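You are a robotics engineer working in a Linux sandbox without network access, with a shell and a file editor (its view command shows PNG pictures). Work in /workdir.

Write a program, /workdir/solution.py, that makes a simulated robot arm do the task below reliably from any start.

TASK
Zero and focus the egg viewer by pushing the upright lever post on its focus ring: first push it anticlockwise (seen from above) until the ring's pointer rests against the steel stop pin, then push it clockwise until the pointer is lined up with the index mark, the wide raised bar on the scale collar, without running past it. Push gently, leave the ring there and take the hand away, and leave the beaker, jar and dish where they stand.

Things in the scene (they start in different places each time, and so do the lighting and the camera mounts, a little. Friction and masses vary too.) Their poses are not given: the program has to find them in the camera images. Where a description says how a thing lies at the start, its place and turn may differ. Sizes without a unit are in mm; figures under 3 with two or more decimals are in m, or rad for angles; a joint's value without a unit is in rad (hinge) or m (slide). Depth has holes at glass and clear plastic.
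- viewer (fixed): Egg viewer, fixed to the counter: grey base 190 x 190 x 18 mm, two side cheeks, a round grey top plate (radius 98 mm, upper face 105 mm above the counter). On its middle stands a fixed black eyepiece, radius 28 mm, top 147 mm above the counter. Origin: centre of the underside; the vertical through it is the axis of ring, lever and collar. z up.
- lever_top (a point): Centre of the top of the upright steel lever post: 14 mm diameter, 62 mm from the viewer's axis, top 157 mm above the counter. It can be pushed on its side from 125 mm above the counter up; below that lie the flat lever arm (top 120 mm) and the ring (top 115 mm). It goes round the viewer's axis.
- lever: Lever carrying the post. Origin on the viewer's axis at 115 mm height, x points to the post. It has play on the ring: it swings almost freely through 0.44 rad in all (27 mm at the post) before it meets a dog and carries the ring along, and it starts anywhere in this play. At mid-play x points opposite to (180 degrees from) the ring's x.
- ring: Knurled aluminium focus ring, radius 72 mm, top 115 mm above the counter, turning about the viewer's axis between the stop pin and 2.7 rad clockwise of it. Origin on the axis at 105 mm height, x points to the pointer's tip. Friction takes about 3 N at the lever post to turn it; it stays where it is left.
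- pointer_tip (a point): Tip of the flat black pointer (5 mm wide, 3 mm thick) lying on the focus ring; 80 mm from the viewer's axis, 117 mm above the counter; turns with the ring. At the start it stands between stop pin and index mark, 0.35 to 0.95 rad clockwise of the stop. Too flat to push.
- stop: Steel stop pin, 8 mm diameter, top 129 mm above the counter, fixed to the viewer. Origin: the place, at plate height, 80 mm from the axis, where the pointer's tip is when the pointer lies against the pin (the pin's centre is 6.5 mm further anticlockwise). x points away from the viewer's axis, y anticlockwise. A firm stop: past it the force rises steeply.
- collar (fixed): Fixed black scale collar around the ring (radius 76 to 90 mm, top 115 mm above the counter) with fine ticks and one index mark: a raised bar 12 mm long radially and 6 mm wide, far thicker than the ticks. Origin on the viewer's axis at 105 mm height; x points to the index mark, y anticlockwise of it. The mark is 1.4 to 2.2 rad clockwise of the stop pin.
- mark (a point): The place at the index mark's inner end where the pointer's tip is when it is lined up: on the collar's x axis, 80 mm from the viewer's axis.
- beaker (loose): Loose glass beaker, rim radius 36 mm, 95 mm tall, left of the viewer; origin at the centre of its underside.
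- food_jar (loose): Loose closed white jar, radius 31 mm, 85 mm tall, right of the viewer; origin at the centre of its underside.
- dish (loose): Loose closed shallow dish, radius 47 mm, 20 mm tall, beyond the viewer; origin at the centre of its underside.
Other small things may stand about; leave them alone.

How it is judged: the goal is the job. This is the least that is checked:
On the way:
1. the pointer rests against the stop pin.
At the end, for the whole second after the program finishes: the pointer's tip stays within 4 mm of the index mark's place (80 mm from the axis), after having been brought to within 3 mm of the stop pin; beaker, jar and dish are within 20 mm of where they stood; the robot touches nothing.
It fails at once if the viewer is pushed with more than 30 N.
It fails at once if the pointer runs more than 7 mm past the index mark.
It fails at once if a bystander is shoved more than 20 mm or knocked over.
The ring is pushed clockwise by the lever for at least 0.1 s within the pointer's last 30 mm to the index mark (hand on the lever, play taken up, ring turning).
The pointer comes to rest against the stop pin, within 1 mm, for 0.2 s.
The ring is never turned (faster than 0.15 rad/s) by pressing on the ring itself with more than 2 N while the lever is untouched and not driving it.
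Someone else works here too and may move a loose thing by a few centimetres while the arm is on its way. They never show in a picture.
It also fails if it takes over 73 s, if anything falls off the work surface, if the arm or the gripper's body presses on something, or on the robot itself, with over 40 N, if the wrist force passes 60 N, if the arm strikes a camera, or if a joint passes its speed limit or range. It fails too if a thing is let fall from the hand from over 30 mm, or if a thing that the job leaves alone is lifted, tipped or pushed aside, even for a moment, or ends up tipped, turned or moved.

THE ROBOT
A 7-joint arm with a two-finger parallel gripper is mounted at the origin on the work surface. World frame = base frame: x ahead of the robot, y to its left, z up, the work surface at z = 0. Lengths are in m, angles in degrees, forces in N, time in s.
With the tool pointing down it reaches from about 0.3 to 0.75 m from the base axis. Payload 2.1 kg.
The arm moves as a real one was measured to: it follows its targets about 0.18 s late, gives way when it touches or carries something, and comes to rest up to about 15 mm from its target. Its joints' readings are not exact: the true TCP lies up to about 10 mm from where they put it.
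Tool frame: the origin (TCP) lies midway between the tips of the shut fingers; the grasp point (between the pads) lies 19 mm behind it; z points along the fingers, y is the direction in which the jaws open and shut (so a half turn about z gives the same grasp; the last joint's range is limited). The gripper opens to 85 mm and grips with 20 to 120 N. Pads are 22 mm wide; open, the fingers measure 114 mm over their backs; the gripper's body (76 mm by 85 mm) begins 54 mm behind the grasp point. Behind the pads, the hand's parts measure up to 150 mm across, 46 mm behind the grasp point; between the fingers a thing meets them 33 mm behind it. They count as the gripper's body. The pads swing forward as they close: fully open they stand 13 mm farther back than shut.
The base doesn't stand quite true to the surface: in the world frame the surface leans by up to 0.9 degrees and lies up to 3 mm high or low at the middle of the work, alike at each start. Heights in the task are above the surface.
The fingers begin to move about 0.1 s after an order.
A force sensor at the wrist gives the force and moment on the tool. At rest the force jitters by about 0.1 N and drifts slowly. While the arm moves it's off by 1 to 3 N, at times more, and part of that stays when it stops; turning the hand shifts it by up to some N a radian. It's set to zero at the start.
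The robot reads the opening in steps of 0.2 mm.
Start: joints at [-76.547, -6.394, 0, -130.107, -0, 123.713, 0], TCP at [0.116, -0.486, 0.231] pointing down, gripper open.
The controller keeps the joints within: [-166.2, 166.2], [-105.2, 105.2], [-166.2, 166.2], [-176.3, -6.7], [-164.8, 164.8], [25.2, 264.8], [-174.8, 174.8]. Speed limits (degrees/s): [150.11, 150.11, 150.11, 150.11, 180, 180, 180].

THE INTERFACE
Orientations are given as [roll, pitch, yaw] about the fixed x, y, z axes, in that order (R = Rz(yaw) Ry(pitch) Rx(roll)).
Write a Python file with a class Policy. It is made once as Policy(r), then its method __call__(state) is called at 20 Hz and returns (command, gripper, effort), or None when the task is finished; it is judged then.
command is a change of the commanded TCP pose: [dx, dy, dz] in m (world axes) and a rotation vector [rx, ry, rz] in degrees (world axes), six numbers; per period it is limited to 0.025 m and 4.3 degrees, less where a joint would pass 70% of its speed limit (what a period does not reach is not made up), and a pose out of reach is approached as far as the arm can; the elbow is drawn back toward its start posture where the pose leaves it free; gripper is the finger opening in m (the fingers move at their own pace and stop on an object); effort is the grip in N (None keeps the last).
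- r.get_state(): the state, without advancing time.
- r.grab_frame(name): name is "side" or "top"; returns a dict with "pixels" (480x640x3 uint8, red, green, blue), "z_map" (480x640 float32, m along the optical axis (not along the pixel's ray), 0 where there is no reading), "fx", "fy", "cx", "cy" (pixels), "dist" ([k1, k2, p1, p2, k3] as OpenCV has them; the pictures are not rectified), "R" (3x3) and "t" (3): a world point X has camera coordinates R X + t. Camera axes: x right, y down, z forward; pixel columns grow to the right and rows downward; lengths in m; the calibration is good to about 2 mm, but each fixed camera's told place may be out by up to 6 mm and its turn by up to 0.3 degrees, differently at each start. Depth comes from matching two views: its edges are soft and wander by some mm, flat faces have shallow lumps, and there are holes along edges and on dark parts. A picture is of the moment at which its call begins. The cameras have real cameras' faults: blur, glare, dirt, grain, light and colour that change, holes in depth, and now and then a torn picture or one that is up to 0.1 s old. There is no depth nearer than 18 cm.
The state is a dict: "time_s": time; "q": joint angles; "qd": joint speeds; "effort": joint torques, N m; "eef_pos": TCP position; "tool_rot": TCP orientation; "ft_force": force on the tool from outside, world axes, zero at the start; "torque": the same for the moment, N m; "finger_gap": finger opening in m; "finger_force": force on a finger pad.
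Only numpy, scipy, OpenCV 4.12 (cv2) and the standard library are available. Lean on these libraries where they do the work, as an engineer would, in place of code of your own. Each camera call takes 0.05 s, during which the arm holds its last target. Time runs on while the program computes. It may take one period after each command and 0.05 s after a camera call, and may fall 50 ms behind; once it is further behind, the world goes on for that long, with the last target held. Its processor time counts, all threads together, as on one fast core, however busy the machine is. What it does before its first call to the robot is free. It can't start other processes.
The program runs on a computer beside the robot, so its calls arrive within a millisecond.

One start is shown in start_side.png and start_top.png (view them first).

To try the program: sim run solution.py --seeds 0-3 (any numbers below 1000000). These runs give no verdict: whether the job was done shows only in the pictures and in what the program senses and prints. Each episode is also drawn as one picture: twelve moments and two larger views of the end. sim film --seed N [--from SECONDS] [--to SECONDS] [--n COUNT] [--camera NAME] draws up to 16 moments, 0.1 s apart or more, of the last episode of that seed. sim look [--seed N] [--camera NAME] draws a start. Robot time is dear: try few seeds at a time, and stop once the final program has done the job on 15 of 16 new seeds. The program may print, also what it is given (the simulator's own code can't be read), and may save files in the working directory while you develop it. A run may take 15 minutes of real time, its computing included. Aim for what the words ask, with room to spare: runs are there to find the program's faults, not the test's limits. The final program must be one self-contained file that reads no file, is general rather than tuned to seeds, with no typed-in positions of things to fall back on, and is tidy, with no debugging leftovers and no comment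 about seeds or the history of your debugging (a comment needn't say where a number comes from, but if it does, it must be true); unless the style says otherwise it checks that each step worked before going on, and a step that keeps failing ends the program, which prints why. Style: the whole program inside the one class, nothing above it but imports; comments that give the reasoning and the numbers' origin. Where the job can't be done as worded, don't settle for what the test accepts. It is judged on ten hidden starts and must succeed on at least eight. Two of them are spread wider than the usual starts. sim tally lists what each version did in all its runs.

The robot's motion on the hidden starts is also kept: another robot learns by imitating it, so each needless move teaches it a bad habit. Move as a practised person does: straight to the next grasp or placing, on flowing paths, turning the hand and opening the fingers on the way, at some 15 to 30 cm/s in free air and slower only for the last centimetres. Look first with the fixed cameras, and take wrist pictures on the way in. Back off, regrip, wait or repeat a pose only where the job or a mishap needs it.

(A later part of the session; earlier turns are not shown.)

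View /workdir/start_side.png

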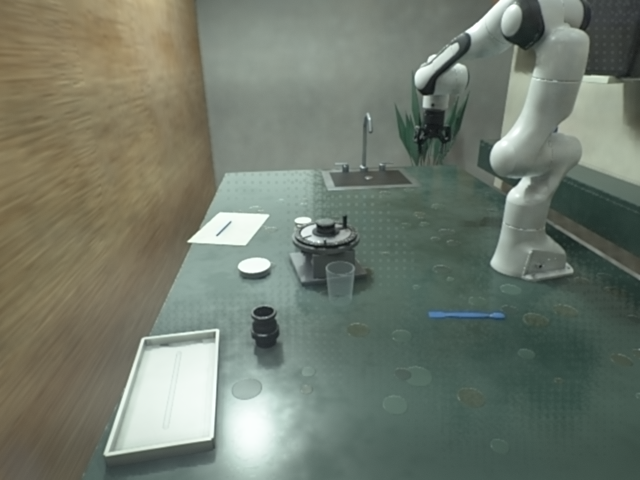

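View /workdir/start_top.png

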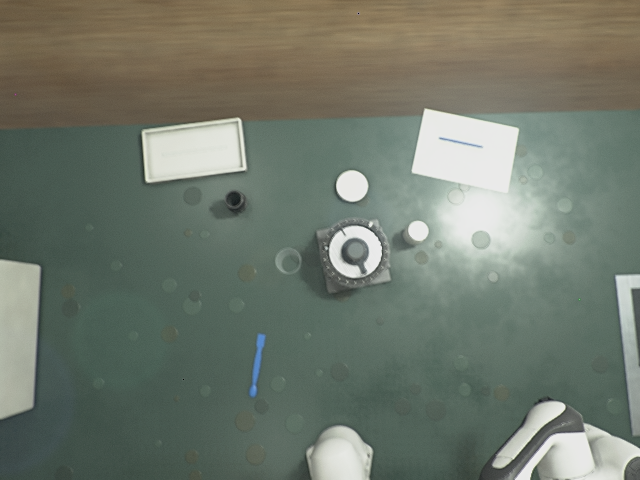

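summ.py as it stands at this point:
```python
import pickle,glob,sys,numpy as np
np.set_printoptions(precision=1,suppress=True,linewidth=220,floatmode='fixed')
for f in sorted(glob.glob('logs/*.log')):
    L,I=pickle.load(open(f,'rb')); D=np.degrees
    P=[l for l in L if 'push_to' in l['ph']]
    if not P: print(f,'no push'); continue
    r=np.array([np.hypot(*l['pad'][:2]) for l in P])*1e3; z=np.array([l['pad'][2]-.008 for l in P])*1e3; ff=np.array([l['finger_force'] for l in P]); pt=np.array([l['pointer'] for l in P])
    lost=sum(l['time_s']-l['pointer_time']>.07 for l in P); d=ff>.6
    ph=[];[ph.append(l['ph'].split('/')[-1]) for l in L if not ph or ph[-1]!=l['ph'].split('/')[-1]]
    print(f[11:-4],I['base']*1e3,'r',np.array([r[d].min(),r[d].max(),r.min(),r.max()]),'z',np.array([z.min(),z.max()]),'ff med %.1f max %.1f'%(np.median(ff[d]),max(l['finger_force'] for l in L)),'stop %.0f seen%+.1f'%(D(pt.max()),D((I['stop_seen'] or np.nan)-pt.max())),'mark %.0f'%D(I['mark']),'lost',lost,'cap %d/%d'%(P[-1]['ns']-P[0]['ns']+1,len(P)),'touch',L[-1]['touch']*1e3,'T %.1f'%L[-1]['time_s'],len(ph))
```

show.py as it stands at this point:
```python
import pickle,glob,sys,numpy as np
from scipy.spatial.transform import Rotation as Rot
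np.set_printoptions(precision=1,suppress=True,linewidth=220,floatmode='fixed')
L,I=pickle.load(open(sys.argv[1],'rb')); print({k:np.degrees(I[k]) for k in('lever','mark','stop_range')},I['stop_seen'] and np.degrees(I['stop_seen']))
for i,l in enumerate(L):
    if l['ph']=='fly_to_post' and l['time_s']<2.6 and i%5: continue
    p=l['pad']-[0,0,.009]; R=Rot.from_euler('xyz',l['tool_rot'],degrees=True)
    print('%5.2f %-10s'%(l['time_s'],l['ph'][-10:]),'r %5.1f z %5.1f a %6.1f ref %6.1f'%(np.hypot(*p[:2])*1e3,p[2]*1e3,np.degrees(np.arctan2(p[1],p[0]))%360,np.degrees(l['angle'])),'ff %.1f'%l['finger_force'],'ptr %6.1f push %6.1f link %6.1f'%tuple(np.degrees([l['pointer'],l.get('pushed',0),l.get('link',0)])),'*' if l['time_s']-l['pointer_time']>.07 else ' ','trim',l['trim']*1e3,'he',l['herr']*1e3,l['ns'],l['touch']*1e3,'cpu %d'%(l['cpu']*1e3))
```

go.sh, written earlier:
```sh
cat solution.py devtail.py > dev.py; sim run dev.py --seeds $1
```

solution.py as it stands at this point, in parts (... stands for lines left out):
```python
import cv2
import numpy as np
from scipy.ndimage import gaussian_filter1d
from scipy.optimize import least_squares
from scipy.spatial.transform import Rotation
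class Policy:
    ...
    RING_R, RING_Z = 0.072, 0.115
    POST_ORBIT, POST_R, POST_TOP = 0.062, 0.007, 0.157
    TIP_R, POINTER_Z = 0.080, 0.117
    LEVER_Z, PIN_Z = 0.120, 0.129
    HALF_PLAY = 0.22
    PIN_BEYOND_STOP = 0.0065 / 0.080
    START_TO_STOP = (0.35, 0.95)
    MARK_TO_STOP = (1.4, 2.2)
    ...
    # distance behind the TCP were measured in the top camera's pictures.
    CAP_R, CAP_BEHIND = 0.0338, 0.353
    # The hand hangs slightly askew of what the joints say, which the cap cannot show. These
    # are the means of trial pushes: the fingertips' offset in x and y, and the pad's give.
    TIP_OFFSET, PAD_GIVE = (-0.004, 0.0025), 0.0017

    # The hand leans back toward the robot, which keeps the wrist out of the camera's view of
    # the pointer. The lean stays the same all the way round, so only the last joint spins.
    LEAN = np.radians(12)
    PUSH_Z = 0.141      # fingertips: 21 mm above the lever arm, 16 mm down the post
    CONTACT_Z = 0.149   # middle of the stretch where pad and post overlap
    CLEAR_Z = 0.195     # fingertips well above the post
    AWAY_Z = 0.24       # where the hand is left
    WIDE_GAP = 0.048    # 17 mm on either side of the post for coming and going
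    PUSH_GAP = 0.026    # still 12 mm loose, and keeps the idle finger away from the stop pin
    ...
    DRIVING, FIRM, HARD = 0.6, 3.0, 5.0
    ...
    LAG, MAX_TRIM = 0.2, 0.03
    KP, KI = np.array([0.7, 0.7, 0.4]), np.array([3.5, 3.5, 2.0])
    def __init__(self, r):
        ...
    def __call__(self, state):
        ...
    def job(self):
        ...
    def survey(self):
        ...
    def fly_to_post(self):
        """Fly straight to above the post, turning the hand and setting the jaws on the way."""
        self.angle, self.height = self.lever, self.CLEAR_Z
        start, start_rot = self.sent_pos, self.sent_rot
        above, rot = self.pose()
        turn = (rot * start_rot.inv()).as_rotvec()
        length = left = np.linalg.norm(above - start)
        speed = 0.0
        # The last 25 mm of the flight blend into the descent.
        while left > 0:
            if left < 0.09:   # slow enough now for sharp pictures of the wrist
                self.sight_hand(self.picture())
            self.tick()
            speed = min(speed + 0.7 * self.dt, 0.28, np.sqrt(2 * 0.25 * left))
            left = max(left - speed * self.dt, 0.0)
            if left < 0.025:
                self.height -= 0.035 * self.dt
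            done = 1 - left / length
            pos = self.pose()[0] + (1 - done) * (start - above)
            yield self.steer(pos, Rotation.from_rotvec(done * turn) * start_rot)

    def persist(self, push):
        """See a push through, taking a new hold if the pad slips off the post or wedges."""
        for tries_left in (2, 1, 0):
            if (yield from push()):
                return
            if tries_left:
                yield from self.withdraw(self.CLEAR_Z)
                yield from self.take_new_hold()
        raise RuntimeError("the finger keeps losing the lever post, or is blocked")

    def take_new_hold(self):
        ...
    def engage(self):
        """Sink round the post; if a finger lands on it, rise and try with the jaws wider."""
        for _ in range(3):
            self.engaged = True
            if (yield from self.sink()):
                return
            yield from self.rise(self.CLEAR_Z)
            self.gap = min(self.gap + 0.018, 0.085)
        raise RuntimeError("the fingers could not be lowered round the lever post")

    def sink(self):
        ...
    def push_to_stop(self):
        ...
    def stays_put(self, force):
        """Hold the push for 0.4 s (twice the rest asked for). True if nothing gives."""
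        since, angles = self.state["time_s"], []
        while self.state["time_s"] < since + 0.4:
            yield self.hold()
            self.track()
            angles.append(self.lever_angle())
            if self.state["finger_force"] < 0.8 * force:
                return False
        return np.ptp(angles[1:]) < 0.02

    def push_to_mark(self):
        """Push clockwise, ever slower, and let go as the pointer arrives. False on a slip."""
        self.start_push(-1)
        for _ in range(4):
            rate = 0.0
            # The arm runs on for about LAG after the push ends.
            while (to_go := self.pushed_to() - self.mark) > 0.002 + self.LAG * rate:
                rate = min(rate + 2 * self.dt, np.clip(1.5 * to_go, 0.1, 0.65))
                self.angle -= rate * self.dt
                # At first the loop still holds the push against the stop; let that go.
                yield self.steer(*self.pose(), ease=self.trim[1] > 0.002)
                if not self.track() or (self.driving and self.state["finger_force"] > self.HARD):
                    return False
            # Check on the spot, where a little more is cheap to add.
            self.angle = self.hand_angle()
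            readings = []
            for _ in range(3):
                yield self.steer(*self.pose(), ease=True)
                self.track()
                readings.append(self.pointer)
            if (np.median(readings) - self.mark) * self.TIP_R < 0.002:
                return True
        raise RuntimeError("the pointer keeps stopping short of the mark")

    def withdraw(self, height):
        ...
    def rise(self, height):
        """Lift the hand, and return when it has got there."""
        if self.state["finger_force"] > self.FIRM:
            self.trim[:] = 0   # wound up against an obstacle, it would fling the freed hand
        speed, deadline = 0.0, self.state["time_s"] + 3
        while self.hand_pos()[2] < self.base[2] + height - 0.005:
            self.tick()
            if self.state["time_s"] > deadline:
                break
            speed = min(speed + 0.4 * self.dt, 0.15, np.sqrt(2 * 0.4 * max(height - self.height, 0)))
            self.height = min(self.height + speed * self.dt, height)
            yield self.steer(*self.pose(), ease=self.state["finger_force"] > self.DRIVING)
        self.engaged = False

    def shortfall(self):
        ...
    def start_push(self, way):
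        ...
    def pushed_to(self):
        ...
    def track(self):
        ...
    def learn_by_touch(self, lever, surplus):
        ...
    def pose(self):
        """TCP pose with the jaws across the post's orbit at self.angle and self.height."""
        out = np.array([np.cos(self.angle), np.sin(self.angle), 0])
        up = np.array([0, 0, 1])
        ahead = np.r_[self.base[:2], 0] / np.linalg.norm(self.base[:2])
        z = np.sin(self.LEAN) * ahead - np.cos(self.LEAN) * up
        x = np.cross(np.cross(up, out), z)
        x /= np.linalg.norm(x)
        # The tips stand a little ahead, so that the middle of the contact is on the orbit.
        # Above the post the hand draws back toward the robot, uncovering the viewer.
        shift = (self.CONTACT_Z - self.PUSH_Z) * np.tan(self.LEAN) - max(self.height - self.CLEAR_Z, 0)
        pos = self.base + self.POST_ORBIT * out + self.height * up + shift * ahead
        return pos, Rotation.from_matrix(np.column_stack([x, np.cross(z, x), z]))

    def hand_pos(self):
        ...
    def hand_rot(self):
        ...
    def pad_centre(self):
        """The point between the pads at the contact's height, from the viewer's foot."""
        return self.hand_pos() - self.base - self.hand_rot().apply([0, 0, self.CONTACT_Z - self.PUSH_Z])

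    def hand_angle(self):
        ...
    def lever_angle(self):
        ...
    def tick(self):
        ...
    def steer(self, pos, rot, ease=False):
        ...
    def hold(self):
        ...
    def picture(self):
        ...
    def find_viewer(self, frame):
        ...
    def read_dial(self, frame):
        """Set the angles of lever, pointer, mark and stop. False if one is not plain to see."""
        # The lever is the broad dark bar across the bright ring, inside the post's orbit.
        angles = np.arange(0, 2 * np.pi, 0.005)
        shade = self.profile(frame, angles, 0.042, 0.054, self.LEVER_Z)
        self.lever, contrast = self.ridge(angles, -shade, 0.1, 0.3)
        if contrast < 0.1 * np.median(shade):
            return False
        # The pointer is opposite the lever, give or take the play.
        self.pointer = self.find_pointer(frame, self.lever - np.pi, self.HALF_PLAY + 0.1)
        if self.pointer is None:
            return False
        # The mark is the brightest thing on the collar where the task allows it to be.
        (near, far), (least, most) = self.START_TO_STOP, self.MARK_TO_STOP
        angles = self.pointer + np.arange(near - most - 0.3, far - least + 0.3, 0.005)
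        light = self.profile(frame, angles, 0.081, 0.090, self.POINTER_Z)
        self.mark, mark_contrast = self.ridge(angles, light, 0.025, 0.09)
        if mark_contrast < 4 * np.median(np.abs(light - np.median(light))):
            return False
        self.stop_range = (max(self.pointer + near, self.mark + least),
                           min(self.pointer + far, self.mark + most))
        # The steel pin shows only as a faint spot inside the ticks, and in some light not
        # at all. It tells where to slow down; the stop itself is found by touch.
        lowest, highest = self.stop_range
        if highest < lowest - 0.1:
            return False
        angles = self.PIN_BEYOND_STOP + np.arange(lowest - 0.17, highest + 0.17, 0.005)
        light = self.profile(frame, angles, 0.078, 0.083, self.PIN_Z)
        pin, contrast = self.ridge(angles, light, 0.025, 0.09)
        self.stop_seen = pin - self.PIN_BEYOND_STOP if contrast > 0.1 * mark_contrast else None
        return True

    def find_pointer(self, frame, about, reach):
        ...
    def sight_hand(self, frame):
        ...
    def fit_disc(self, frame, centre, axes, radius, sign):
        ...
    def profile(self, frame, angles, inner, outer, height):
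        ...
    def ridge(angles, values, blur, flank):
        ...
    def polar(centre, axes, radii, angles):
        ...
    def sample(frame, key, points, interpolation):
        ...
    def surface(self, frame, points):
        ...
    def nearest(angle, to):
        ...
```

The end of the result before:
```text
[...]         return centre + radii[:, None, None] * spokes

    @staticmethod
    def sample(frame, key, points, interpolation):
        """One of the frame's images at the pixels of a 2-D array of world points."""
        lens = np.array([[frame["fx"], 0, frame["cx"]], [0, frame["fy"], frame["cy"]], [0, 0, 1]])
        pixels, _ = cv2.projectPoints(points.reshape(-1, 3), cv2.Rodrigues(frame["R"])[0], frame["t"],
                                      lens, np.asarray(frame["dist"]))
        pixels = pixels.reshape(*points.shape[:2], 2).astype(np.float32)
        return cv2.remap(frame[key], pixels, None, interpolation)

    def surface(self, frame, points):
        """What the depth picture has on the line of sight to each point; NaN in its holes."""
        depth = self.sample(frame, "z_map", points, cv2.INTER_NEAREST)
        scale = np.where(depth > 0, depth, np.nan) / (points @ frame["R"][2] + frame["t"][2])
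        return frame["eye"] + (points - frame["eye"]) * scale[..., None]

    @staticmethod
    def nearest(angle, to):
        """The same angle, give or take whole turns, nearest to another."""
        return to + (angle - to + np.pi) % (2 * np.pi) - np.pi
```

```bash
cd /workdir; python3 - <<'E'
s=open('solution.py').read()
def rep(a,b):
    global s
    assert s.count(a)==1,a
    s=s.replace(a,b)
rep("np.ptp(angles[1:])","np.ptp(angles[-3:])")
rep("so only the last joint spins.","so the last joint does the turning.")
rep('''inside the ticks, and in some light not
        # at all. It tells where to slow down; the stop itself is found by touch.''','''inside the ticks, and may be missed.
        # It tells where to slow down; the stop itself is found by touch.''')
rep('''        length = left =''','''        if turn[2] < -np.pi / 2:   # only the anticlockwise way leaves the last joint room to push
            turn *= 1 - 2 * np.pi / np.linalg.norm(turn)
        length = left =''')
rep('''            if tries_left:
                yield from self.withdraw(self.CLEAR_Z)''','''            if tries_left:
                print("The push slipped or stalled; taking a new hold.")
                yield from self.withdraw(self.CLEAR_Z)''')
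rep('''            yield from self.rise(self.CLEAR_Z)
''','''            print("The fingers did not get down beside the post; rising again.")
            yield from self.rise(self.CLEAR_Z)
''')
rep('''        return self.hand_pos() - self.base - self.hand_rot().apply([0, 0, self.CONTACT_Z - self.PUSH_Z])
''','''        back = self.hand_rot().apply([0, 0, self.PUSH_Z - self.CONTACT_Z])
        return self.hand_pos() + back - self.base
''')
rep('''        shift = (self.CONTACT_Z - self.PUSH_Z) * np.tan(self.LEAN) - max(self.height - self.CLEAR_Z, 0)
''','''        shift = ((self.CONTACT_Z - self.PUSH_Z) * np.tan(self.LEAN)
                 - max(self.height - self.CLEAR_Z, 0))
''')
rep('''            speed = min(speed + 0.4 * self.dt, 0.15, np.sqrt(2 * 0.4 * max(height - self.height, 0)))
''','''            left = max(height - self.height, 0)
            speed = min(speed + 0.4 * self.dt, 0.15, np.sqrt(2 * 0.4 * left))
''')
open('solution.py','w').write(s)
E
mv logs/* old/; sh go.sh 30-31 | grep -v drawn; python3 summ.py; for f in logs/*.log; do python3 show.py $f | cut -c1-100 | awk 'NR>11' | awk 'NR<18 || NR%2' > $f.txt; done; paste logs/*.txt | cut -c1-220; sim film --seed 30 --from 2 --n 16 --camera side
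```

```text
seed 30: ran (15.17 s, 0.07 s of it while the program computed)
  peaks (forces smoothed over 0.04 s; joint_speed as a share of its limit): {'wrist_N': 10.19, 'joint_speed': 0.26}
  printed:
    Done: zeroed at the stop; pointer 0.8 mm from the mark.
    1799218760_2986 [ 0.6304 -0.0349 -0.0023]
seed 31: ran (15.5 s)
  peaks (forces smoothed over 0.04 s; joint_speed as a share of its limit): {'wrist_N': 8.61, 'joint_speed': 0.26}
  printed:
    Done: zeroed at the stop; pointer 0.8 mm from the mark.
    1799218768_2988 [ 0.6184 -0.0642  0.0086]
2 run
8760_2986 [630.4 -34.9  -2.3] r [58.2 66.0 58.2 72.0] z [131.9 144.9] ff med 1.6 max 4.1 stop 73 seen-0.0 mark -48 lost 0 cap 82/82 touch [-5.6  3.2  0.8] T 13.3 6
8768_2988 [618.4 -64.2   8.6] r [58.0 69.6 58.0 69.6] z [132.1 144.0] ff med 1.6 max 3.9 stop 67 seen+0.6 mark -50 lost 0 cap 87/87 touch [-4.4  4.2  0.9] T 13.8 6
 2.70 ly_to_post r 112.1 z 195.6 a  220.9 ref  223.2 ff 0.0 ptr   47.8 push    0.0 link    0.0 * tri	 2.70 ly_to_post r  92.0 z 197.8 a  204.1 ref  195.4 ff 0.0 ptr   16.8 push    0.0 link    0.0 * tri
 2.80 ly_to_post r  93.5 z 195.7 a  221.4 ref  223.2 ff 0.0 ptr   47.8 push    0.0 link    0.0 * tri	 2.80 ly_to_post r  79.7 z 193.8 a  199.6 ref  195.4 ff 0.0 ptr   16.8 push    0.0 link    0.0 * tri
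 2.90 ly_to_post r  76.0 z 194.7 a  221.8 ref  223.2 ff 0.0 ptr   47.8 push    0.0 link    0.0 * tri	 2.90 ly_to_post r  70.8 z 188.9 a  195.3 ref  195.4 ff 0.0 ptr   16.8 push    0.0 link    0.0 * tri
 3.00 ly_to_post r  63.9 z 191.1 a  221.6 ref  223.2 ff 0.0 ptr   47.8 push    0.0 link    0.0 * tri	 3.00 ngage/sink r  64.5 z 184.1 a  192.9 ref  195.4 ff 0.0 ptr   16.8 push    0.0 link    0.0 * tri
 3.10 ngage/sink r  57.2 z 185.4 a  221.8 ref  223.2 ff 0.0 ptr   47.8 push    0.0 link    0.0 * tri	 3.10 ngage/sink r  60.6 z 179.8 a  192.7 ref  195.4 ff 0.0 ptr   16.8 push    0.0 link    0.0 * tri
 3.20 ngage/sink r  55.3 z 179.3 a  222.7 ref  223.2 ff 0.0 ptr   47.8 push    0.0 link    0.0 * tri	 3.20 ngage/sink r  59.0 z 175.6 a  193.9 ref  195.4 ff 0.0 ptr   16.8 push    0.0 link    0.0 * tri
 3.30 ngage/sink r  56.3 z 174.4 a  224.3 ref  223.2 ff 0.0 ptr   47.8 push    0.0 link    0.0 * tri	 3.30 ngage/sink r  58.6 z 171.4 a  195.5 ref  195.4 ff 0.0 ptr   16.8 push    0.0 link    0.0 * tri
 3.40 ngage/sink r  57.8 z 170.6 a  226.2 ref  223.2 ff 0.0 ptr   47.8 push    0.0 link    0.0 * tri	 3.40 ngage/sink r  58.3 z 167.3 a  196.5 ref  195.4 ff 0.0 ptr   16.8 push    0.0 link    0.0 * tri
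 3.50 ngage/sink r  58.5 z 167.3 a  227.4 ref  223.2 ff 0.0 ptr   47.8 push    0.0 link    0.0 * tri	 3.50 ngage/sink r  57.5 z 163.5 a  196.6 ref  195.4 ff 0.0 ptr   16.8 push    0.0 link    0.0 * tri
 3.60 ngage/sink r  57.5 z 163.8 a  227.5 ref  223.2 ff 0.0 ptr   47.8 push    0.0 link    0.0 * tri	 3.60 ngage/sink r  56.5 z 159.6 a  196.2 ref  195.4 ff 0.0 ptr   16.8 push    0.0 link    0.0 * tri
 3.70 ngage/sink r  56.1 z 159.7 a  226.4 ref  223.2 ff 0.0 ptr   47.8 push    0.0 link    0.0 * tri	 3.70 ngage/sink r  56.0 z 155.4 a  195.9 ref  195.4 ff 0.0 ptr   16.8 push    0.0 link    0.0 * tri
 3.80 ngage/sink r  56.0 z 154.9 a  224.8 ref  223.2 ff 0.0 ptr   47.8 push    0.0 link    0.0 * tri	 3.80 ngage/sink r  56.7 z 150.5 a  195.9 ref  195.4 ff 0.0 ptr   16.8 push    0.0 link    0.0 * tri
 3.90 ngage/sink r  57.6 z 149.8 a  223.7 ref  223.2 ff 0.0 ptr   47.8 push    0.0 link    0.0 * tri	 3.95 sh_to_stop r  59.1 z 142.8 a  196.2 ref  196.5 ff 0.0 ptr   17.1 push  -13.6 link -192.6   tri
 4.05 sh_to_stop r  60.7 z 142.9 a  223.9 ref  224.3 ff 0.0 ptr   47.8 push   14.8 link -192.6   tri	 4.05 sh_to_stop r  60.3 z 138.9 a  196.1 ref  198.8 ff 0.0 ptr   16.8 push  -13.6 link -192.6   tri
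 4.15 sh_to_stop r  61.6 z 139.4 a  224.3 ref  226.6 ff 0.0 ptr   47.8 push   15.2 link -192.6   tri	 4.15 sh_to_stop r  60.2 z 137.2 a  196.2 ref  202.3 ff 0.0 ptr   17.1 push   -7.2 link -192.6   tri
 4.25 sh_to_stop r  61.2 z 137.8 a  224.3 ref  230.0 ff 0.0 ptr   47.8 push   21.5 link -192.6   tri	 4.25 sh_to_stop r  60.3 z 137.1 a  197.0 ref  205.7 ff 0.0 ptr   16.8 push   -2.4 link -192.6   tri
 4.35 sh_to_stop r  61.0 z 137.4 a  224.4 ref  233.5 ff 0.0 ptr   47.8 push   25.6 link -192.6   tri	 4.35 sh_to_stop r  61.3 z 137.2 a  199.0 ref  209.1 ff 0.0 ptr   16.8 push   -0.2 link -192.6   tri
 4.55 sh_to_stop r  62.1 z 138.3 a  227.9 ref  240.4 ff 0.0 ptr   47.8 push   29.3 link -192.6   tri	 4.55 sh_to_stop r  63.8 z 138.0 a  206.1 ref  216.0 ff 0.1 ptr   16.8 push    7.1 link -192.6   tri
 4.75 sh_to_stop r  60.7 z 140.2 a  239.2 ref  247.2 ff 0.2 ptr   47.8 push   40.7 link -192.6   tri	 4.75 sh_to_stop r  62.8 z 139.0 a  214.4 ref  222.9 ff 0.2 ptr   16.8 push   15.5 link -192.6   tri
 4.95 sh_to_stop r  59.4 z 139.1 a  247.4 ref  254.1 ff 0.8 ptr   47.8 push   48.7 link -192.6   tri	 4.95 sh_to_stop r  61.7 z 138.8 a  218.9 ref  229.8 ff 1.8 ptr   19.1 push   20.0 link -192.8   tri
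 5.15 sh_to_stop r  58.8 z 139.1 a  250.5 ref  261.0 ff 1.5 ptr   50.9 push   51.9 link -192.8   tri	 5.15 sh_to_stop r  61.6 z 139.1 a  225.2 ref  236.6 ff 2.0 ptr   24.3 push   26.3 link -192.8   tri
 5.35 sh_to_stop r  59.0 z 139.2 a  258.1 ref  267.1 ff 1.6 ptr   57.5 push   59.5 link -192.8   tri	 5.35 sh_to_stop r  62.5 z 139.1 a  235.6 ref  243.5 ff 1.9 ptr   34.3 push   36.9 link -192.8   tri
 5.55 sh_to_stop r  59.7 z 139.3 a  267.7 ref  270.0 ff 1.5 ptr   66.9 push   69.1 link -192.6   tri	 5.55 sh_to_stop r  63.0 z 139.1 a  244.7 ref  250.4 ff 1.7 ptr   44.3 push   46.2 link -192.7   tri
 5.75 sh_to_stop r  59.7 z 139.5 a  271.4 ref  272.3 ff 2.3 ptr   73.0 push   72.9 link -192.5   tri	 5.75 sh_to_stop r  62.9 z 139.1 a  251.3 ref  256.8 ff 1.7 ptr   51.5 push   52.8 link -192.7   tri
 5.95 sh_to_stop r  59.0 z 139.9 a  271.3 ref  274.6 ff 2.4 ptr   73.0 push   73.0 link -192.5   tri	 5.95 sh_to_stop r  62.8 z 138.9 a  257.6 ref  260.7 ff 1.6 ptr   58.1 push   59.2 link -192.6   tri
 6.15 /stays_put r  58.6 z 140.0 a  271.3 ref  275.7 ff 3.5 ptr   73.0 push   73.1 link -192.5   tri	 6.15 sh_to_stop r  62.7 z 138.9 a  263.0 ref  263.0 ff 1.5 ptr   63.8 push   64.9 link -192.3   tri
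 6.35 /stays_put r  58.3 z 140.0 a  271.3 ref  275.7 ff 3.9 ptr   73.0 push   73.0 link -192.6   tri	 6.35 sh_to_stop r  62.3 z 138.9 a  264.7 ref  265.3 ff 2.0 ptr   66.4 push   66.7 link -192.2   tri
 6.55 /stays_put r  58.2 z 140.0 a  271.3 ref  275.7 ff 3.9 ptr   73.0 push   73.0 link -192.7   tri	 6.55 sh_to_stop r  61.7 z 139.0 a  264.7 ref  267.6 ff 2.3 ptr   66.7 push   66.6 link -192.3   tri
 6.75 sh_to_mark r  58.3 z 139.9 a  271.3 ref  272.3 ff 4.0 ptr   73.0 push  109.9 link -167.4   tri	 6.75 /stays_put r  61.2 z 139.0 a  264.8 ref  268.8 ff 3.3 ptr   66.9 push   66.7 link -192.4   tri
 6.95 sh_to_mark r  63.2 z 139.2 a  270.8 ref  265.1 ff 1.0 ptr   73.0 push  109.3 link -167.4   tri	 6.95 /stays_put r  60.9 z 138.9 a  264.9 ref  268.8 ff 3.8 ptr   66.7 push   66.9 link -192.2   tri
 7.15 sh_to_mark r  72.0 z 136.8 a  270.2 ref  257.7 ff 0.3 ptr   73.0 push  108.9 link -167.4   tri	 7.15 sh_to_mark r  60.9 z 138.8 a  264.9 ref  267.6 ff 3.9 ptr   66.7 push  103.4 link -167.4   tri
 7.35 sh_to_mark r  65.6 z 131.6 a  265.5 ref  250.2 ff 0.0 ptr   73.0 push  104.1 link -167.4   tri	 7.35 sh_to_mark r  61.1 z 138.7 a  264.8 ref  261.9 ff 3.7 ptr   66.4 push  103.3 link -167.4   tri
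 7.55 sh_to_mark r  59.4 z 132.6 a  251.9 ref  242.8 ff 0.1 ptr   73.0 push   90.4 link -167.4   tri	 7.55 sh_to_mark r  61.7 z 138.1 a  264.5 ref  254.4 ff 1.8 ptr   66.9 push  102.9 link -167.4   tri
 7.75 sh_to_mark r  62.5 z 138.1 a  243.5 ref  235.3 ff 0.1 ptr   73.0 push   81.9 link -167.4   tri	 7.75 sh_to_mark r  62.5 z 135.0 a  263.2 ref  247.0 ff 0.0 ptr   66.7 push  101.6 link -167.4   tri
 7.95 sh_to_mark r  62.5 z 138.5 a  237.1 ref  227.9 ff 1.9 ptr   73.0 push   75.6 link -167.4   tri	 7.95 sh_to_mark r  60.3 z 131.1 a  252.6 ref  239.5 ff 0.2 ptr   66.7 push   90.9 link -167.4   tri
 8.15 sh_to_mark r  61.1 z 138.5 a  231.7 ref  220.4 ff 1.6 ptr   69.8 push   68.0 link -169.1   tri	 8.15 sh_to_mark r  59.4 z 135.4 a  240.6 ref  232.1 ff 0.1 ptr   66.7 push   79.1 link -167.4   tri
 8.35 sh_to_mark r  60.7 z 138.4 a  223.1 ref  213.0 ff 1.7 ptr   62.6 push   59.8 link -168.7   tri	 8.35 sh_to_mark r  59.3 z 139.5 a  232.9 ref  224.6 ff 0.1 ptr   66.7 push   71.5 link -167.4   tri
 8.55 sh_to_mark r  60.8 z 138.6 a  213.2 ref  205.5 ff 1.6 ptr   53.2 push   50.4 link -168.3   tri	 8.55 sh_to_mark r  58.5 z 139.7 a  228.2 ref  217.2 ff 1.5 ptr   65.8 push   65.3 link -168.4   tri
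 8.75 sh_to_mark r  60.7 z 138.9 a  205.0 ref  198.1 ff 1.6 ptr   44.9 push   42.7 link -168.0   tri	 8.75 sh_to_mark r  58.0 z 140.1 a  221.6 ref  209.7 ff 1.6 ptr   60.4 push   57.8 link -169.1   tri
 8.95 sh_to_mark r  60.4 z 139.2 a  198.1 ref  190.6 ff 1.7 ptr   38.3 push   36.3 link -167.7   tri	 8.95 sh_to_mark r  58.4 z 140.5 a  210.7 ref  202.3 ff 1.6 ptr   50.9 push   47.4 link -168.9   tri
 9.15 sh_to_mark r  60.4 z 139.6 a  190.4 ref  183.2 ff 1.8 ptr   31.1 push   29.1 link -167.4   tri	 9.15 sh_to_mark r  58.8 z 140.9 a  200.9 ref  194.9 ff 1.4 ptr   41.2 push   38.5 link -168.2   tri
 9.35 sh_to_mark r  60.5 z 140.0 a  182.1 ref  175.7 ff 1.8 ptr   23.4 push   21.0 link -167.3   tri	 9.35 sh_to_mark r  58.5 z 141.2 a  194.1 ref  187.4 ff 1.4 ptr   34.0 push   32.0 link -168.0   tri
 9.55 sh_to_mark r  60.7 z 140.5 a  174.2 ref  168.3 ff 1.7 ptr   15.7 push   13.6 link -167.0   tri	 9.55 sh_to_mark r  58.3 z 141.6 a  187.0 ref  180.0 ff 1.5 ptr   27.4 push   25.4 link -167.6   tri
 9.75 sh_to_mark r  61.1 z 141.4 a  166.4 ref  160.8 ff 1.4 ptr    7.9 push    6.0 link -166.8   tri	 9.75 sh_to_mark r  58.8 z 141.9 a  178.1 ref  172.5 ff 1.5 ptr   19.1 push   16.9 link -167.6   tri
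 9.95 sh_to_mark r  62.3 z 142.1 a  159.9 ref  153.4 ff 1.3 ptr    0.8 push   -0.9 link -166.8   tri	 9.95 sh_to_mark r  60.8 z 141.3 a  170.6 ref  165.1 ff 1.4 ptr   11.1 push    9.4 link -167.6   tri
10.15 sh_to_mark r  64.4 z 142.4 a  154.5 ref  145.9 ff 1.4 ptr   -4.7 push   -6.4 link -166.7   tri	10.15 sh_to_mark r  61.7 z 141.2 a  164.1 ref  157.6 ff 1.4 ptr    5.1 push    2.7 link -167.6   tri
10.35 sh_to_mark r  66.0 z 143.3 a  147.5 ref  138.5 ff 1.4 ptr  -11.6 push  -13.6 link -166.5   tri	10.35 sh_to_mark r  63.8 z 141.0 a  156.7 ref  150.2 ff 1.4 ptr   -2.7 push   -4.9 link -167.5   tri
10.55 sh_to_mark r  66.0 z 143.6 a  138.8 ref  131.0 ff 1.5 ptr  -20.4 push  -22.4 link -166.4   tri	10.55 sh_to_mark r  67.1 z 140.9 a  149.7 ref  142.7 ff 1.3 ptr  -10.4 push  -12.1 link -167.3   tri
10.75 sh_to_mark r  65.7 z 143.9 a  131.4 ref  125.3 ff 1.6 ptr  -28.7 push  -30.2 link -166.6   tri	10.75 sh_to_mark r  69.6 z 141.6 a  144.6 ref  135.3 ff 1.3 ptr  -16.1 push  -17.3 link -167.3   tri
10.95 sh_to_mark r  65.1 z 143.7 a  125.5 ref  121.5 ff 1.5 ptr  -35.3 push  -36.4 link -166.9   tri	10.95 sh_to_mark r  69.1 z 142.2 a  138.3 ref  127.8 ff 1.7 ptr  -21.6 push  -23.6 link -167.2   tri
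11.15 sh_to_mark r  64.2 z 142.3 a  121.1 ref  119.2 ff 1.5 ptr  -40.2 push  -41.1 link -167.2   tri	11.15 sh_to_mark r  69.1 z 142.8 a  129.2 ref  121.9 ff 1.7 ptr  -30.7 push  -33.1 link -167.2   tri
11.35 sh_to_mark r  63.4 z 141.3 a  118.5 ref  117.9 ff 1.4 ptr  -43.3 push  -43.8 link -167.4   tri	11.35 sh_to_mark r  68.6 z 143.0 a  121.4 ref  118.7 ff 1.6 ptr  -39.9 push  -41.1 link -167.3   tri
11.55 sh_to_mark r  63.2 z 141.3 a  117.4 ref  116.7 ff 1.4 ptr  -45.1 push  -45.1 link -167.5   tri	11.55 sh_to_mark r  65.3 z 141.7 a  117.9 ref  116.8 ff 1.5 ptr  -44.2 push  -44.6 link -167.6   tri
11.75 sh_to_mark r  63.1 z 141.4 a  116.9 ref  115.6 ff 1.4 ptr  -45.4 push  -45.8 link -167.6   tri	11.75 sh_to_mark r  63.0 z 140.6 a  116.9 ref  115.4 ff 1.6 ptr  -45.4 push  -45.7 link -167.7   tri
11.95 sh_to_mark r  63.0 z 141.5 a  115.9 ref  115.9 ff 1.4 ptr  -46.2 push  -46.5 link -167.4   tri	11.95 sh_to_mark r  63.0 z 140.7 a  115.3 ref  114.2 ff 1.5 ptr  -46.8 push  -47.2 link -167.6   tri
12.15 sh_to_mark r  62.7 z 141.0 a  115.8 ref  115.9 ff 0.2 ptr  -47.1 push  -46.7 link -167.4   tri	12.15 sh_to_mark r  63.0 z 140.8 a  114.0 ref  113.1 ff 1.4 ptr  -48.2 push  -48.6 link -167.6   tri
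12.30 hdraw/rise r  62.1 z 139.5 a  116.5 ref  121.8 ff 0.0 ptr  -47.1 push  -45.9 link -167.4 * tri	12.35 sh_to_mark r  62.9 z 140.7 a  113.1 ref  113.1 ff 1.5 ptr  -49.4 push  -49.4 link -167.6   tri
12.40 hdraw/rise r  62.0 z 139.3 a  116.6 ref  121.8 ff 0.0 ptr  -47.1 push  -43.1 link -167.4 * tri	12.55 sh_to_mark r  62.4 z 140.6 a  113.1 ref  113.1 ff 0.4 ptr  -49.9 push  -49.5 link -167.7   tri
12.50 hdraw/rise r  61.9 z 140.0 a  116.4 ref  121.8 ff 0.0 ptr  -47.1 push  -36.4 link -167.4 * tri	12.70 hdraw/rise r  60.5 z 140.6 a  114.0 ref  119.2 ff 0.0 ptr  -49.7 push  -48.6 link -167.7 * tri
12.60 hdraw/rise r  61.4 z 144.7 a  116.2 ref  121.8 ff 0.0 ptr  -47.1 push  -35.9 link -167.4 * tri	12.80 hdraw/rise r  59.9 z 140.6 a  114.2 ref  119.2 ff 0.0 ptr  -49.7 push  -45.6 link -167.7 * tri
12.70 hdraw/rise r  61.1 z 155.5 a  117.7 ref  121.8 ff 0.0 ptr  -47.1 push  -34.3 link -167.4 * tri	12.90 hdraw/rise r  59.7 z 141.4 a  114.0 ref  119.2 ff 0.0 ptr  -49.7 push  -38.9 link -167.7 * tri
12.80 hdraw/rise r  61.3 z 172.3 a  120.0 ref  121.8 ff 0.0 ptr  -47.1 push  -32.1 link -167.4 * tri	13.00 hdraw/rise r  59.3 z 146.1 a  113.8 ref  119.2 ff 0.0 ptr  -49.7 push  -38.3 link -167.7 * tri
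12.90 hdraw/rise r  63.2 z 192.5 a  123.4 ref  121.8 ff 0.0 ptr  -47.1 push  -28.6 link -167.4 * tri	13.10 hdraw/rise r  58.9 z 156.6 a  115.4 ref  119.2 ff 0.0 ptr  -49.7 push  -36.7 link -167.7 * tri
13.00 hdraw/rise r  66.6 z 213.5 a  128.0 ref  121.8 ff 0.0 ptr  -47.1 push  -23.3 link -167.4 * tri	13.20 hdraw/rise r  58.8 z 173.2 a  117.4 ref  119.2 ff 0.0 ptr  -49.7 push  -34.8 link -167.7 * tri
13.10 hdraw/rise r  73.2 z 230.5 a  134.3 ref  121.8 ff 0.0 ptr  -47.1 push  -14.5 link -167.4 * tri	13.30 hdraw/rise r  60.3 z 193.0 a  121.0 ref  119.2 ff 0.0 ptr  -49.7 push  -31.3 link -167.7 * tri
	13.40 hdraw/rise r  63.6 z 213.7 a  126.1 ref  119.2 ff 0.0 ptr  -49.7 push  -25.7 link -167.7 * tri
	13.50 hdraw/rise r  70.5 z 230.8 a  132.6 ref  119.2 ff 0.0 ptr  -49.7 push  -16.7 link -167.7 * tri
picture: /workdir/pics/part_0_30.png
```

```bash
cd /workdir; python3 - <<'E'
s=open('solution.py').read()
a='''                rate = min(rate + 2 * self.dt, np.clip(1.5 * to_go, 0.1, 0.65))
'''
assert a in s
s=s.replace(a,'''                # Brake on what is left for the target, not for the hand: a hand that has stuck
                # and fallen behind must not carry the pointer past the mark as it catches up.
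                left = to_go - max(self.hand_angle() - self.angle, 0)
                rate = min(rate + 2 * self.dt, np.clip(2.2 * left, 0.1, 0.65))
''')
open('solution.py','w').write(s)
E
sim run solution.py --seeds 500-507
```

View /workdir/pics/part_0_30.png

```text
seed 500: ran (13.4 s)
  peaks (forces smoothed over 0.04 s; joint_speed as a share of its limit): {'wrist_N': 7.9, 'joint_speed': 0.27}
  printed:
    Done: zeroed at the stop; pointer 1.2 mm from the mark.
seed 501: ran (14.05 s)
  peaks (forces smoothed over 0.04 s; joint_speed as a share of its limit): {'wrist_N': 8.41, 'joint_speed': 0.26}
  printed:
    Done: zeroed at the stop; pointer 0.0 mm from the mark.
seed 502: ran (14.4 s)
  peaks (forces smoothed over 0.04 s; joint_speed as a share of its limit): {'wrist_N': 9.31, 'joint_speed': 0.26}
  printed:
    Done: zeroed at the stop; pointer 0.8 mm from the mark.
seed 503: ran (14.1 s)
  peaks (forces smoothed over 0.04 s; joint_speed as a share of its limit): {'wrist_N': 9.58, 'joint_speed': 0.26}
  printed:
    Done: zeroed at the stop; pointer 0.4 mm from the mark.
seed 504: ran (13.0 s)
  peaks (forces smoothed over 0.04 s; joint_speed as a share of its limit): {'wrist_N': 8.25, 'joint_speed': 0.26}
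  printed:
    Done: zeroed at the stop; pointer 0.4 mm from the mark.
seed 505: ran (14.45 s)
  peaks (forces smoothed over 0.04 s; joint_speed as a share of its limit): {'wrist_N': 9.02, 'joint_speed': 0.27}
  printed:
    Done: zeroed at the stop; pointer 1.6 mm from the mark.
seed 506: ran (13.5 s)
  peaks (forces smoothed over 0.04 s; joint_speed as a share of its limit): {'wrist_N': 7.91, 'joint_speed': 0.26}
  printed:
    Done: zeroed at the stop; pointer 1.2 mm from the mark.
seed 507: ran (15.0 s)
  peaks (forces smoothed over 0.04 s; joint_speed as a share of its limit): {'wrist_N': 8.49, 'joint_speed': 0.28}
  printed:
    Done: zeroed at the stop; pointer 0.8 mm from the mark.
seed 500 drawn, picture: /workdir/pics/film_35_500.png
seed 501 drawn, picture: /workdir/pics/film_35_501.png
seed 502 drawn, picture: /workdir/pics/film_35_502.png
seed 503 drawn, picture: /workdir/pics/film_35_503.png
seed 504 drawn, picture: /workdir/pics/film_35_504.png
seed 505 drawn, picture: /workdir/pics/film_35_505.png
seed 506 drawn, picture: /workdir/pics/film_35_506.png
seed 507 drawn, picture: /workdir/pics/film_35_507.png
8 run
```

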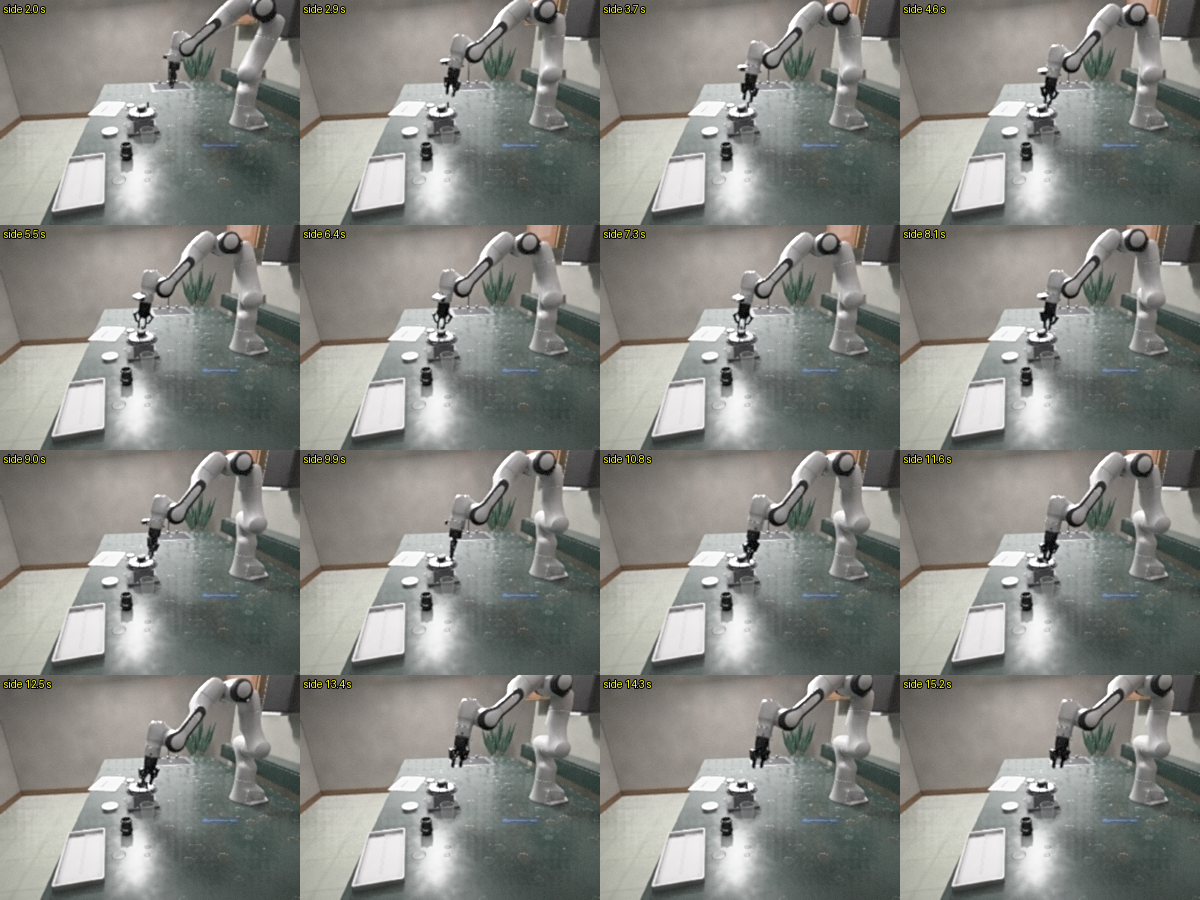

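```bash
cd /workdir; sim run solution.py --seeds 508-515 | grep -v drawn; python3 - <<'E'
import cv2,glob,numpy as np
T=[]
y,x=np.mgrid[-34:35,-34:35]; r=np.hypot(x,y); tm=((r>13)&(r<25)).astype(np.float32)
for s in range(500,516):
    im=cv2.imread(glob.glob('pics/film_*_%d.png'%s)[0])[675:,:600]; g=im.mean(2).astype(np.float32)
    m=cv2.matchTemplate(g[130:320,200:420],tm,cv2.TM_CCOEFF_NORMED); v,u=np.unravel_index(m.argmax(),m.shape); u+=234; v+=164
    o=cv2.resize(im[v-50:v+50,u-50:u+50],None,fx=4,fy=4,interpolation=cv2.INTER_CUBIC); cv2.putText(o,str(s),(5,20),0,.7,(0,255,255),2); T.append(o)
cv2.imwrite('o.png',np.vstack([np.hstack(T[i:i+4]) for i in range(0,16,4)]))
E
sim tally
```

View /workdir/o.png

```text
seed 508: ran (13.5 s)
  peaks (forces smoothed over 0.04 s; joint_speed as a share of its limit): {'wrist_N': 10.13, 'joint_speed': 0.26}
  printed:
    Done: zeroed at the stop; pointer 1.6 mm from the mark.
seed 509: ran (15.25 s)
  peaks (forces smoothed over 0.04 s; joint_speed as a share of its limit): {'wrist_N': 8.38, 'joint_speed': 0.29}
  printed:
    Done: zeroed at the stop; pointer 1.2 mm from the mark.
seed 510: ran (13.45 s)
  peaks (forces smoothed over 0.04 s; joint_speed as a share of its limit): {'wrist_N': 10.06, 'joint_speed': 0.26}
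  printed:
    Done: zeroed at the stop; pointer 1.2 mm from the mark.
seed 511: ran (14.65 s)
  peaks (forces smoothed over 0.04 s; joint_speed as a share of its limit): {'wrist_N': 9.41, 'joint_speed': 0.27}
  printed:
    Done: zeroed at the stop; pointer 0.4 mm from the mark.
seed 512: ran (14.85 s)
  peaks (forces smoothed over 0.04 s; joint_speed as a share of its limit): {'wrist_N': 9.44, 'joint_speed': 0.32}
  printed:
    Done: zeroed at the stop; pointer 0.4 mm from the mark.
seed 513: ran (13.65 s)
  peaks (forces smoothed over 0.04 s; joint_speed as a share of its limit): {'wrist_N': 6.97, 'joint_speed': 0.27}
  printed:
    Done: zeroed at the stop; pointer 1.6 mm from the mark.
seed 514: ran (14.2 s)
  peaks (forces smoothed over 0.04 s; joint_speed as a share of its limit): {'wrist_N': 8.53, 'joint_speed': 0.29}
  printed:
    Done: zeroed at the stop; pointer 0.4 mm from the mark.
seed 515: ran (13.8 s)
  peaks (forces smoothed over 0.04 s; joint_speed as a share of its limit): {'wrist_N': 10.3, 'joint_speed': 0.26}
  printed:
    Done: zeroed at the stop; pointer 0.4 mm from the mark.
8 run
version 1, cap.py: 4 runs, on seeds 0-3; peak wrist force 0 N, highest fall 0 mm, largest shift of a thing to be left alone 0 mm
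version 2, exp1.py: 2 runs, on seeds 0-1; peak wrist force 0 N, highest fall 0 mm, largest shift of a thing to be left alone 0 mm
version 3, exp1.py: 2 runs, on seeds 0-1; peak wrist force 17 N, highest fall 0 mm, largest shift of a thing to be left alone 0 mm
version 4, dev.py: 2 runs, on seeds 0-1; peak wrist force 9 N, highest fall 0 mm, largest shift of a thing to be left alone 0 mm
version 5, dev.py: 4 runs, on seeds 0-3; peak wrist force 22 N, highest fall 0 mm, largest shift of a thing to be left alone 0 mm
version 6, dev.py: 2 runs, on seeds 1-2; peak wrist force 10 N, highest fall 0 mm, largest shift of a thing to be left alone 0 mm
version 7, dev.py: 6 runs, on seeds 20-25; peak wrist force 9 N, highest fall 0 mm, largest shift of a thing to be left alone 0 mm
version 8, fa.py: 1 runs, on seeds 20; peak wrist force 13 N, highest fall 0 mm, largest shift of a thing to be left alone 0 mm
version 9, fb.py: 1 runs, on seeds 1; peak wrist force 8 N, highest fall 0 mm, largest shift of a thing to be left alone 0 mm
version 10, fc.py: 1 runs, on seeds 22; peak wrist force 9 N, highest fall 0 mm, largest shift of a thing to be left alone 0 mm
version 11, dev.py: 2 runs, on seeds 30-31; peak wrist force 10 N, highest fall 0 mm, largest shift of a thing to be left alone 0 mm
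version 12, solution.py as it stands: 16 runs, on seeds 500-515; peak wrist force 10 N, highest fall 0 mm, largest shift of a thing to be left alone 0 mm
```

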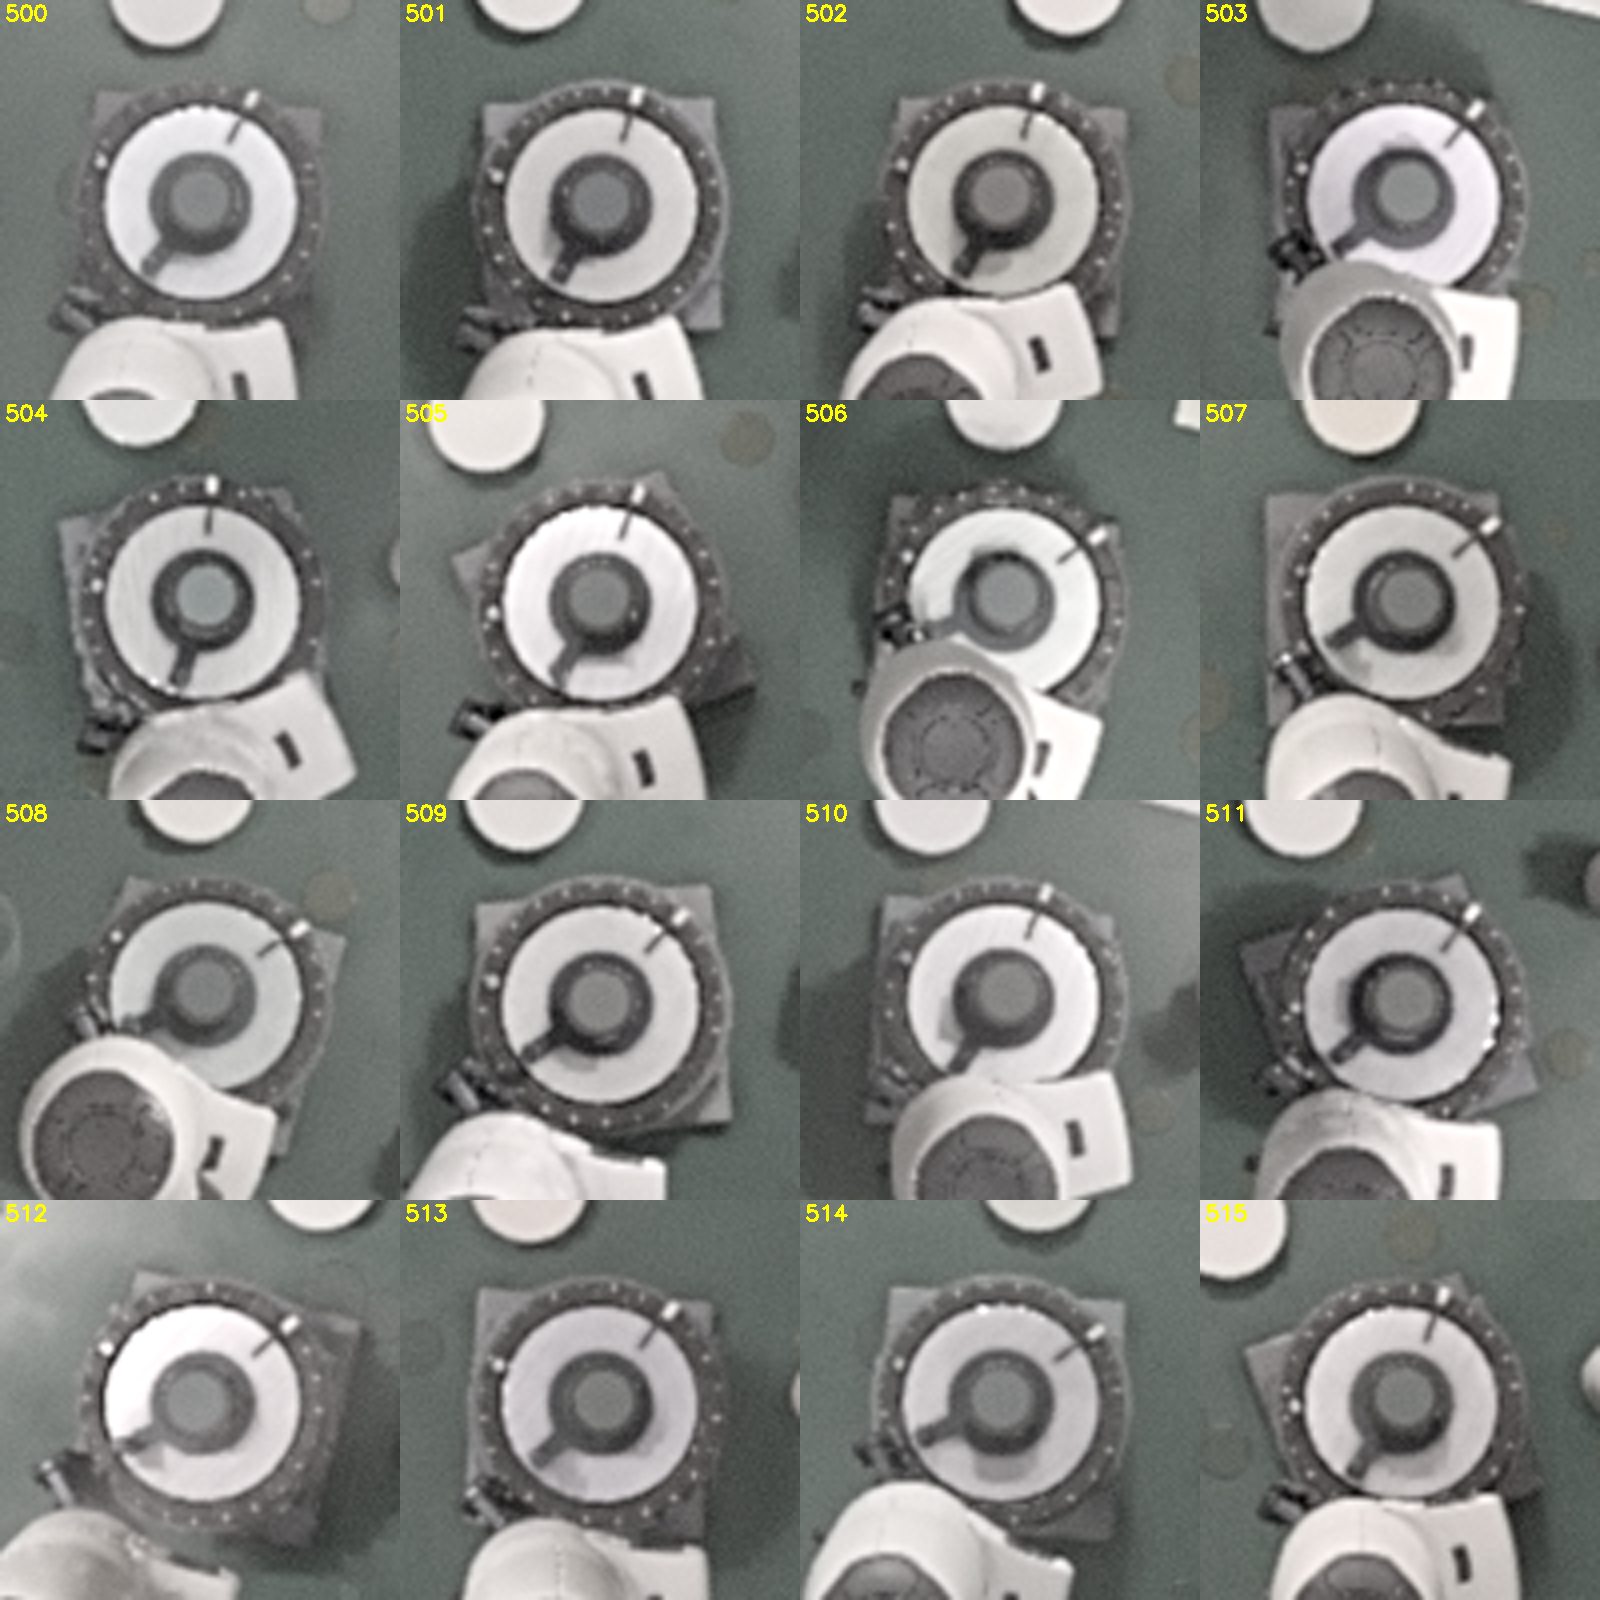

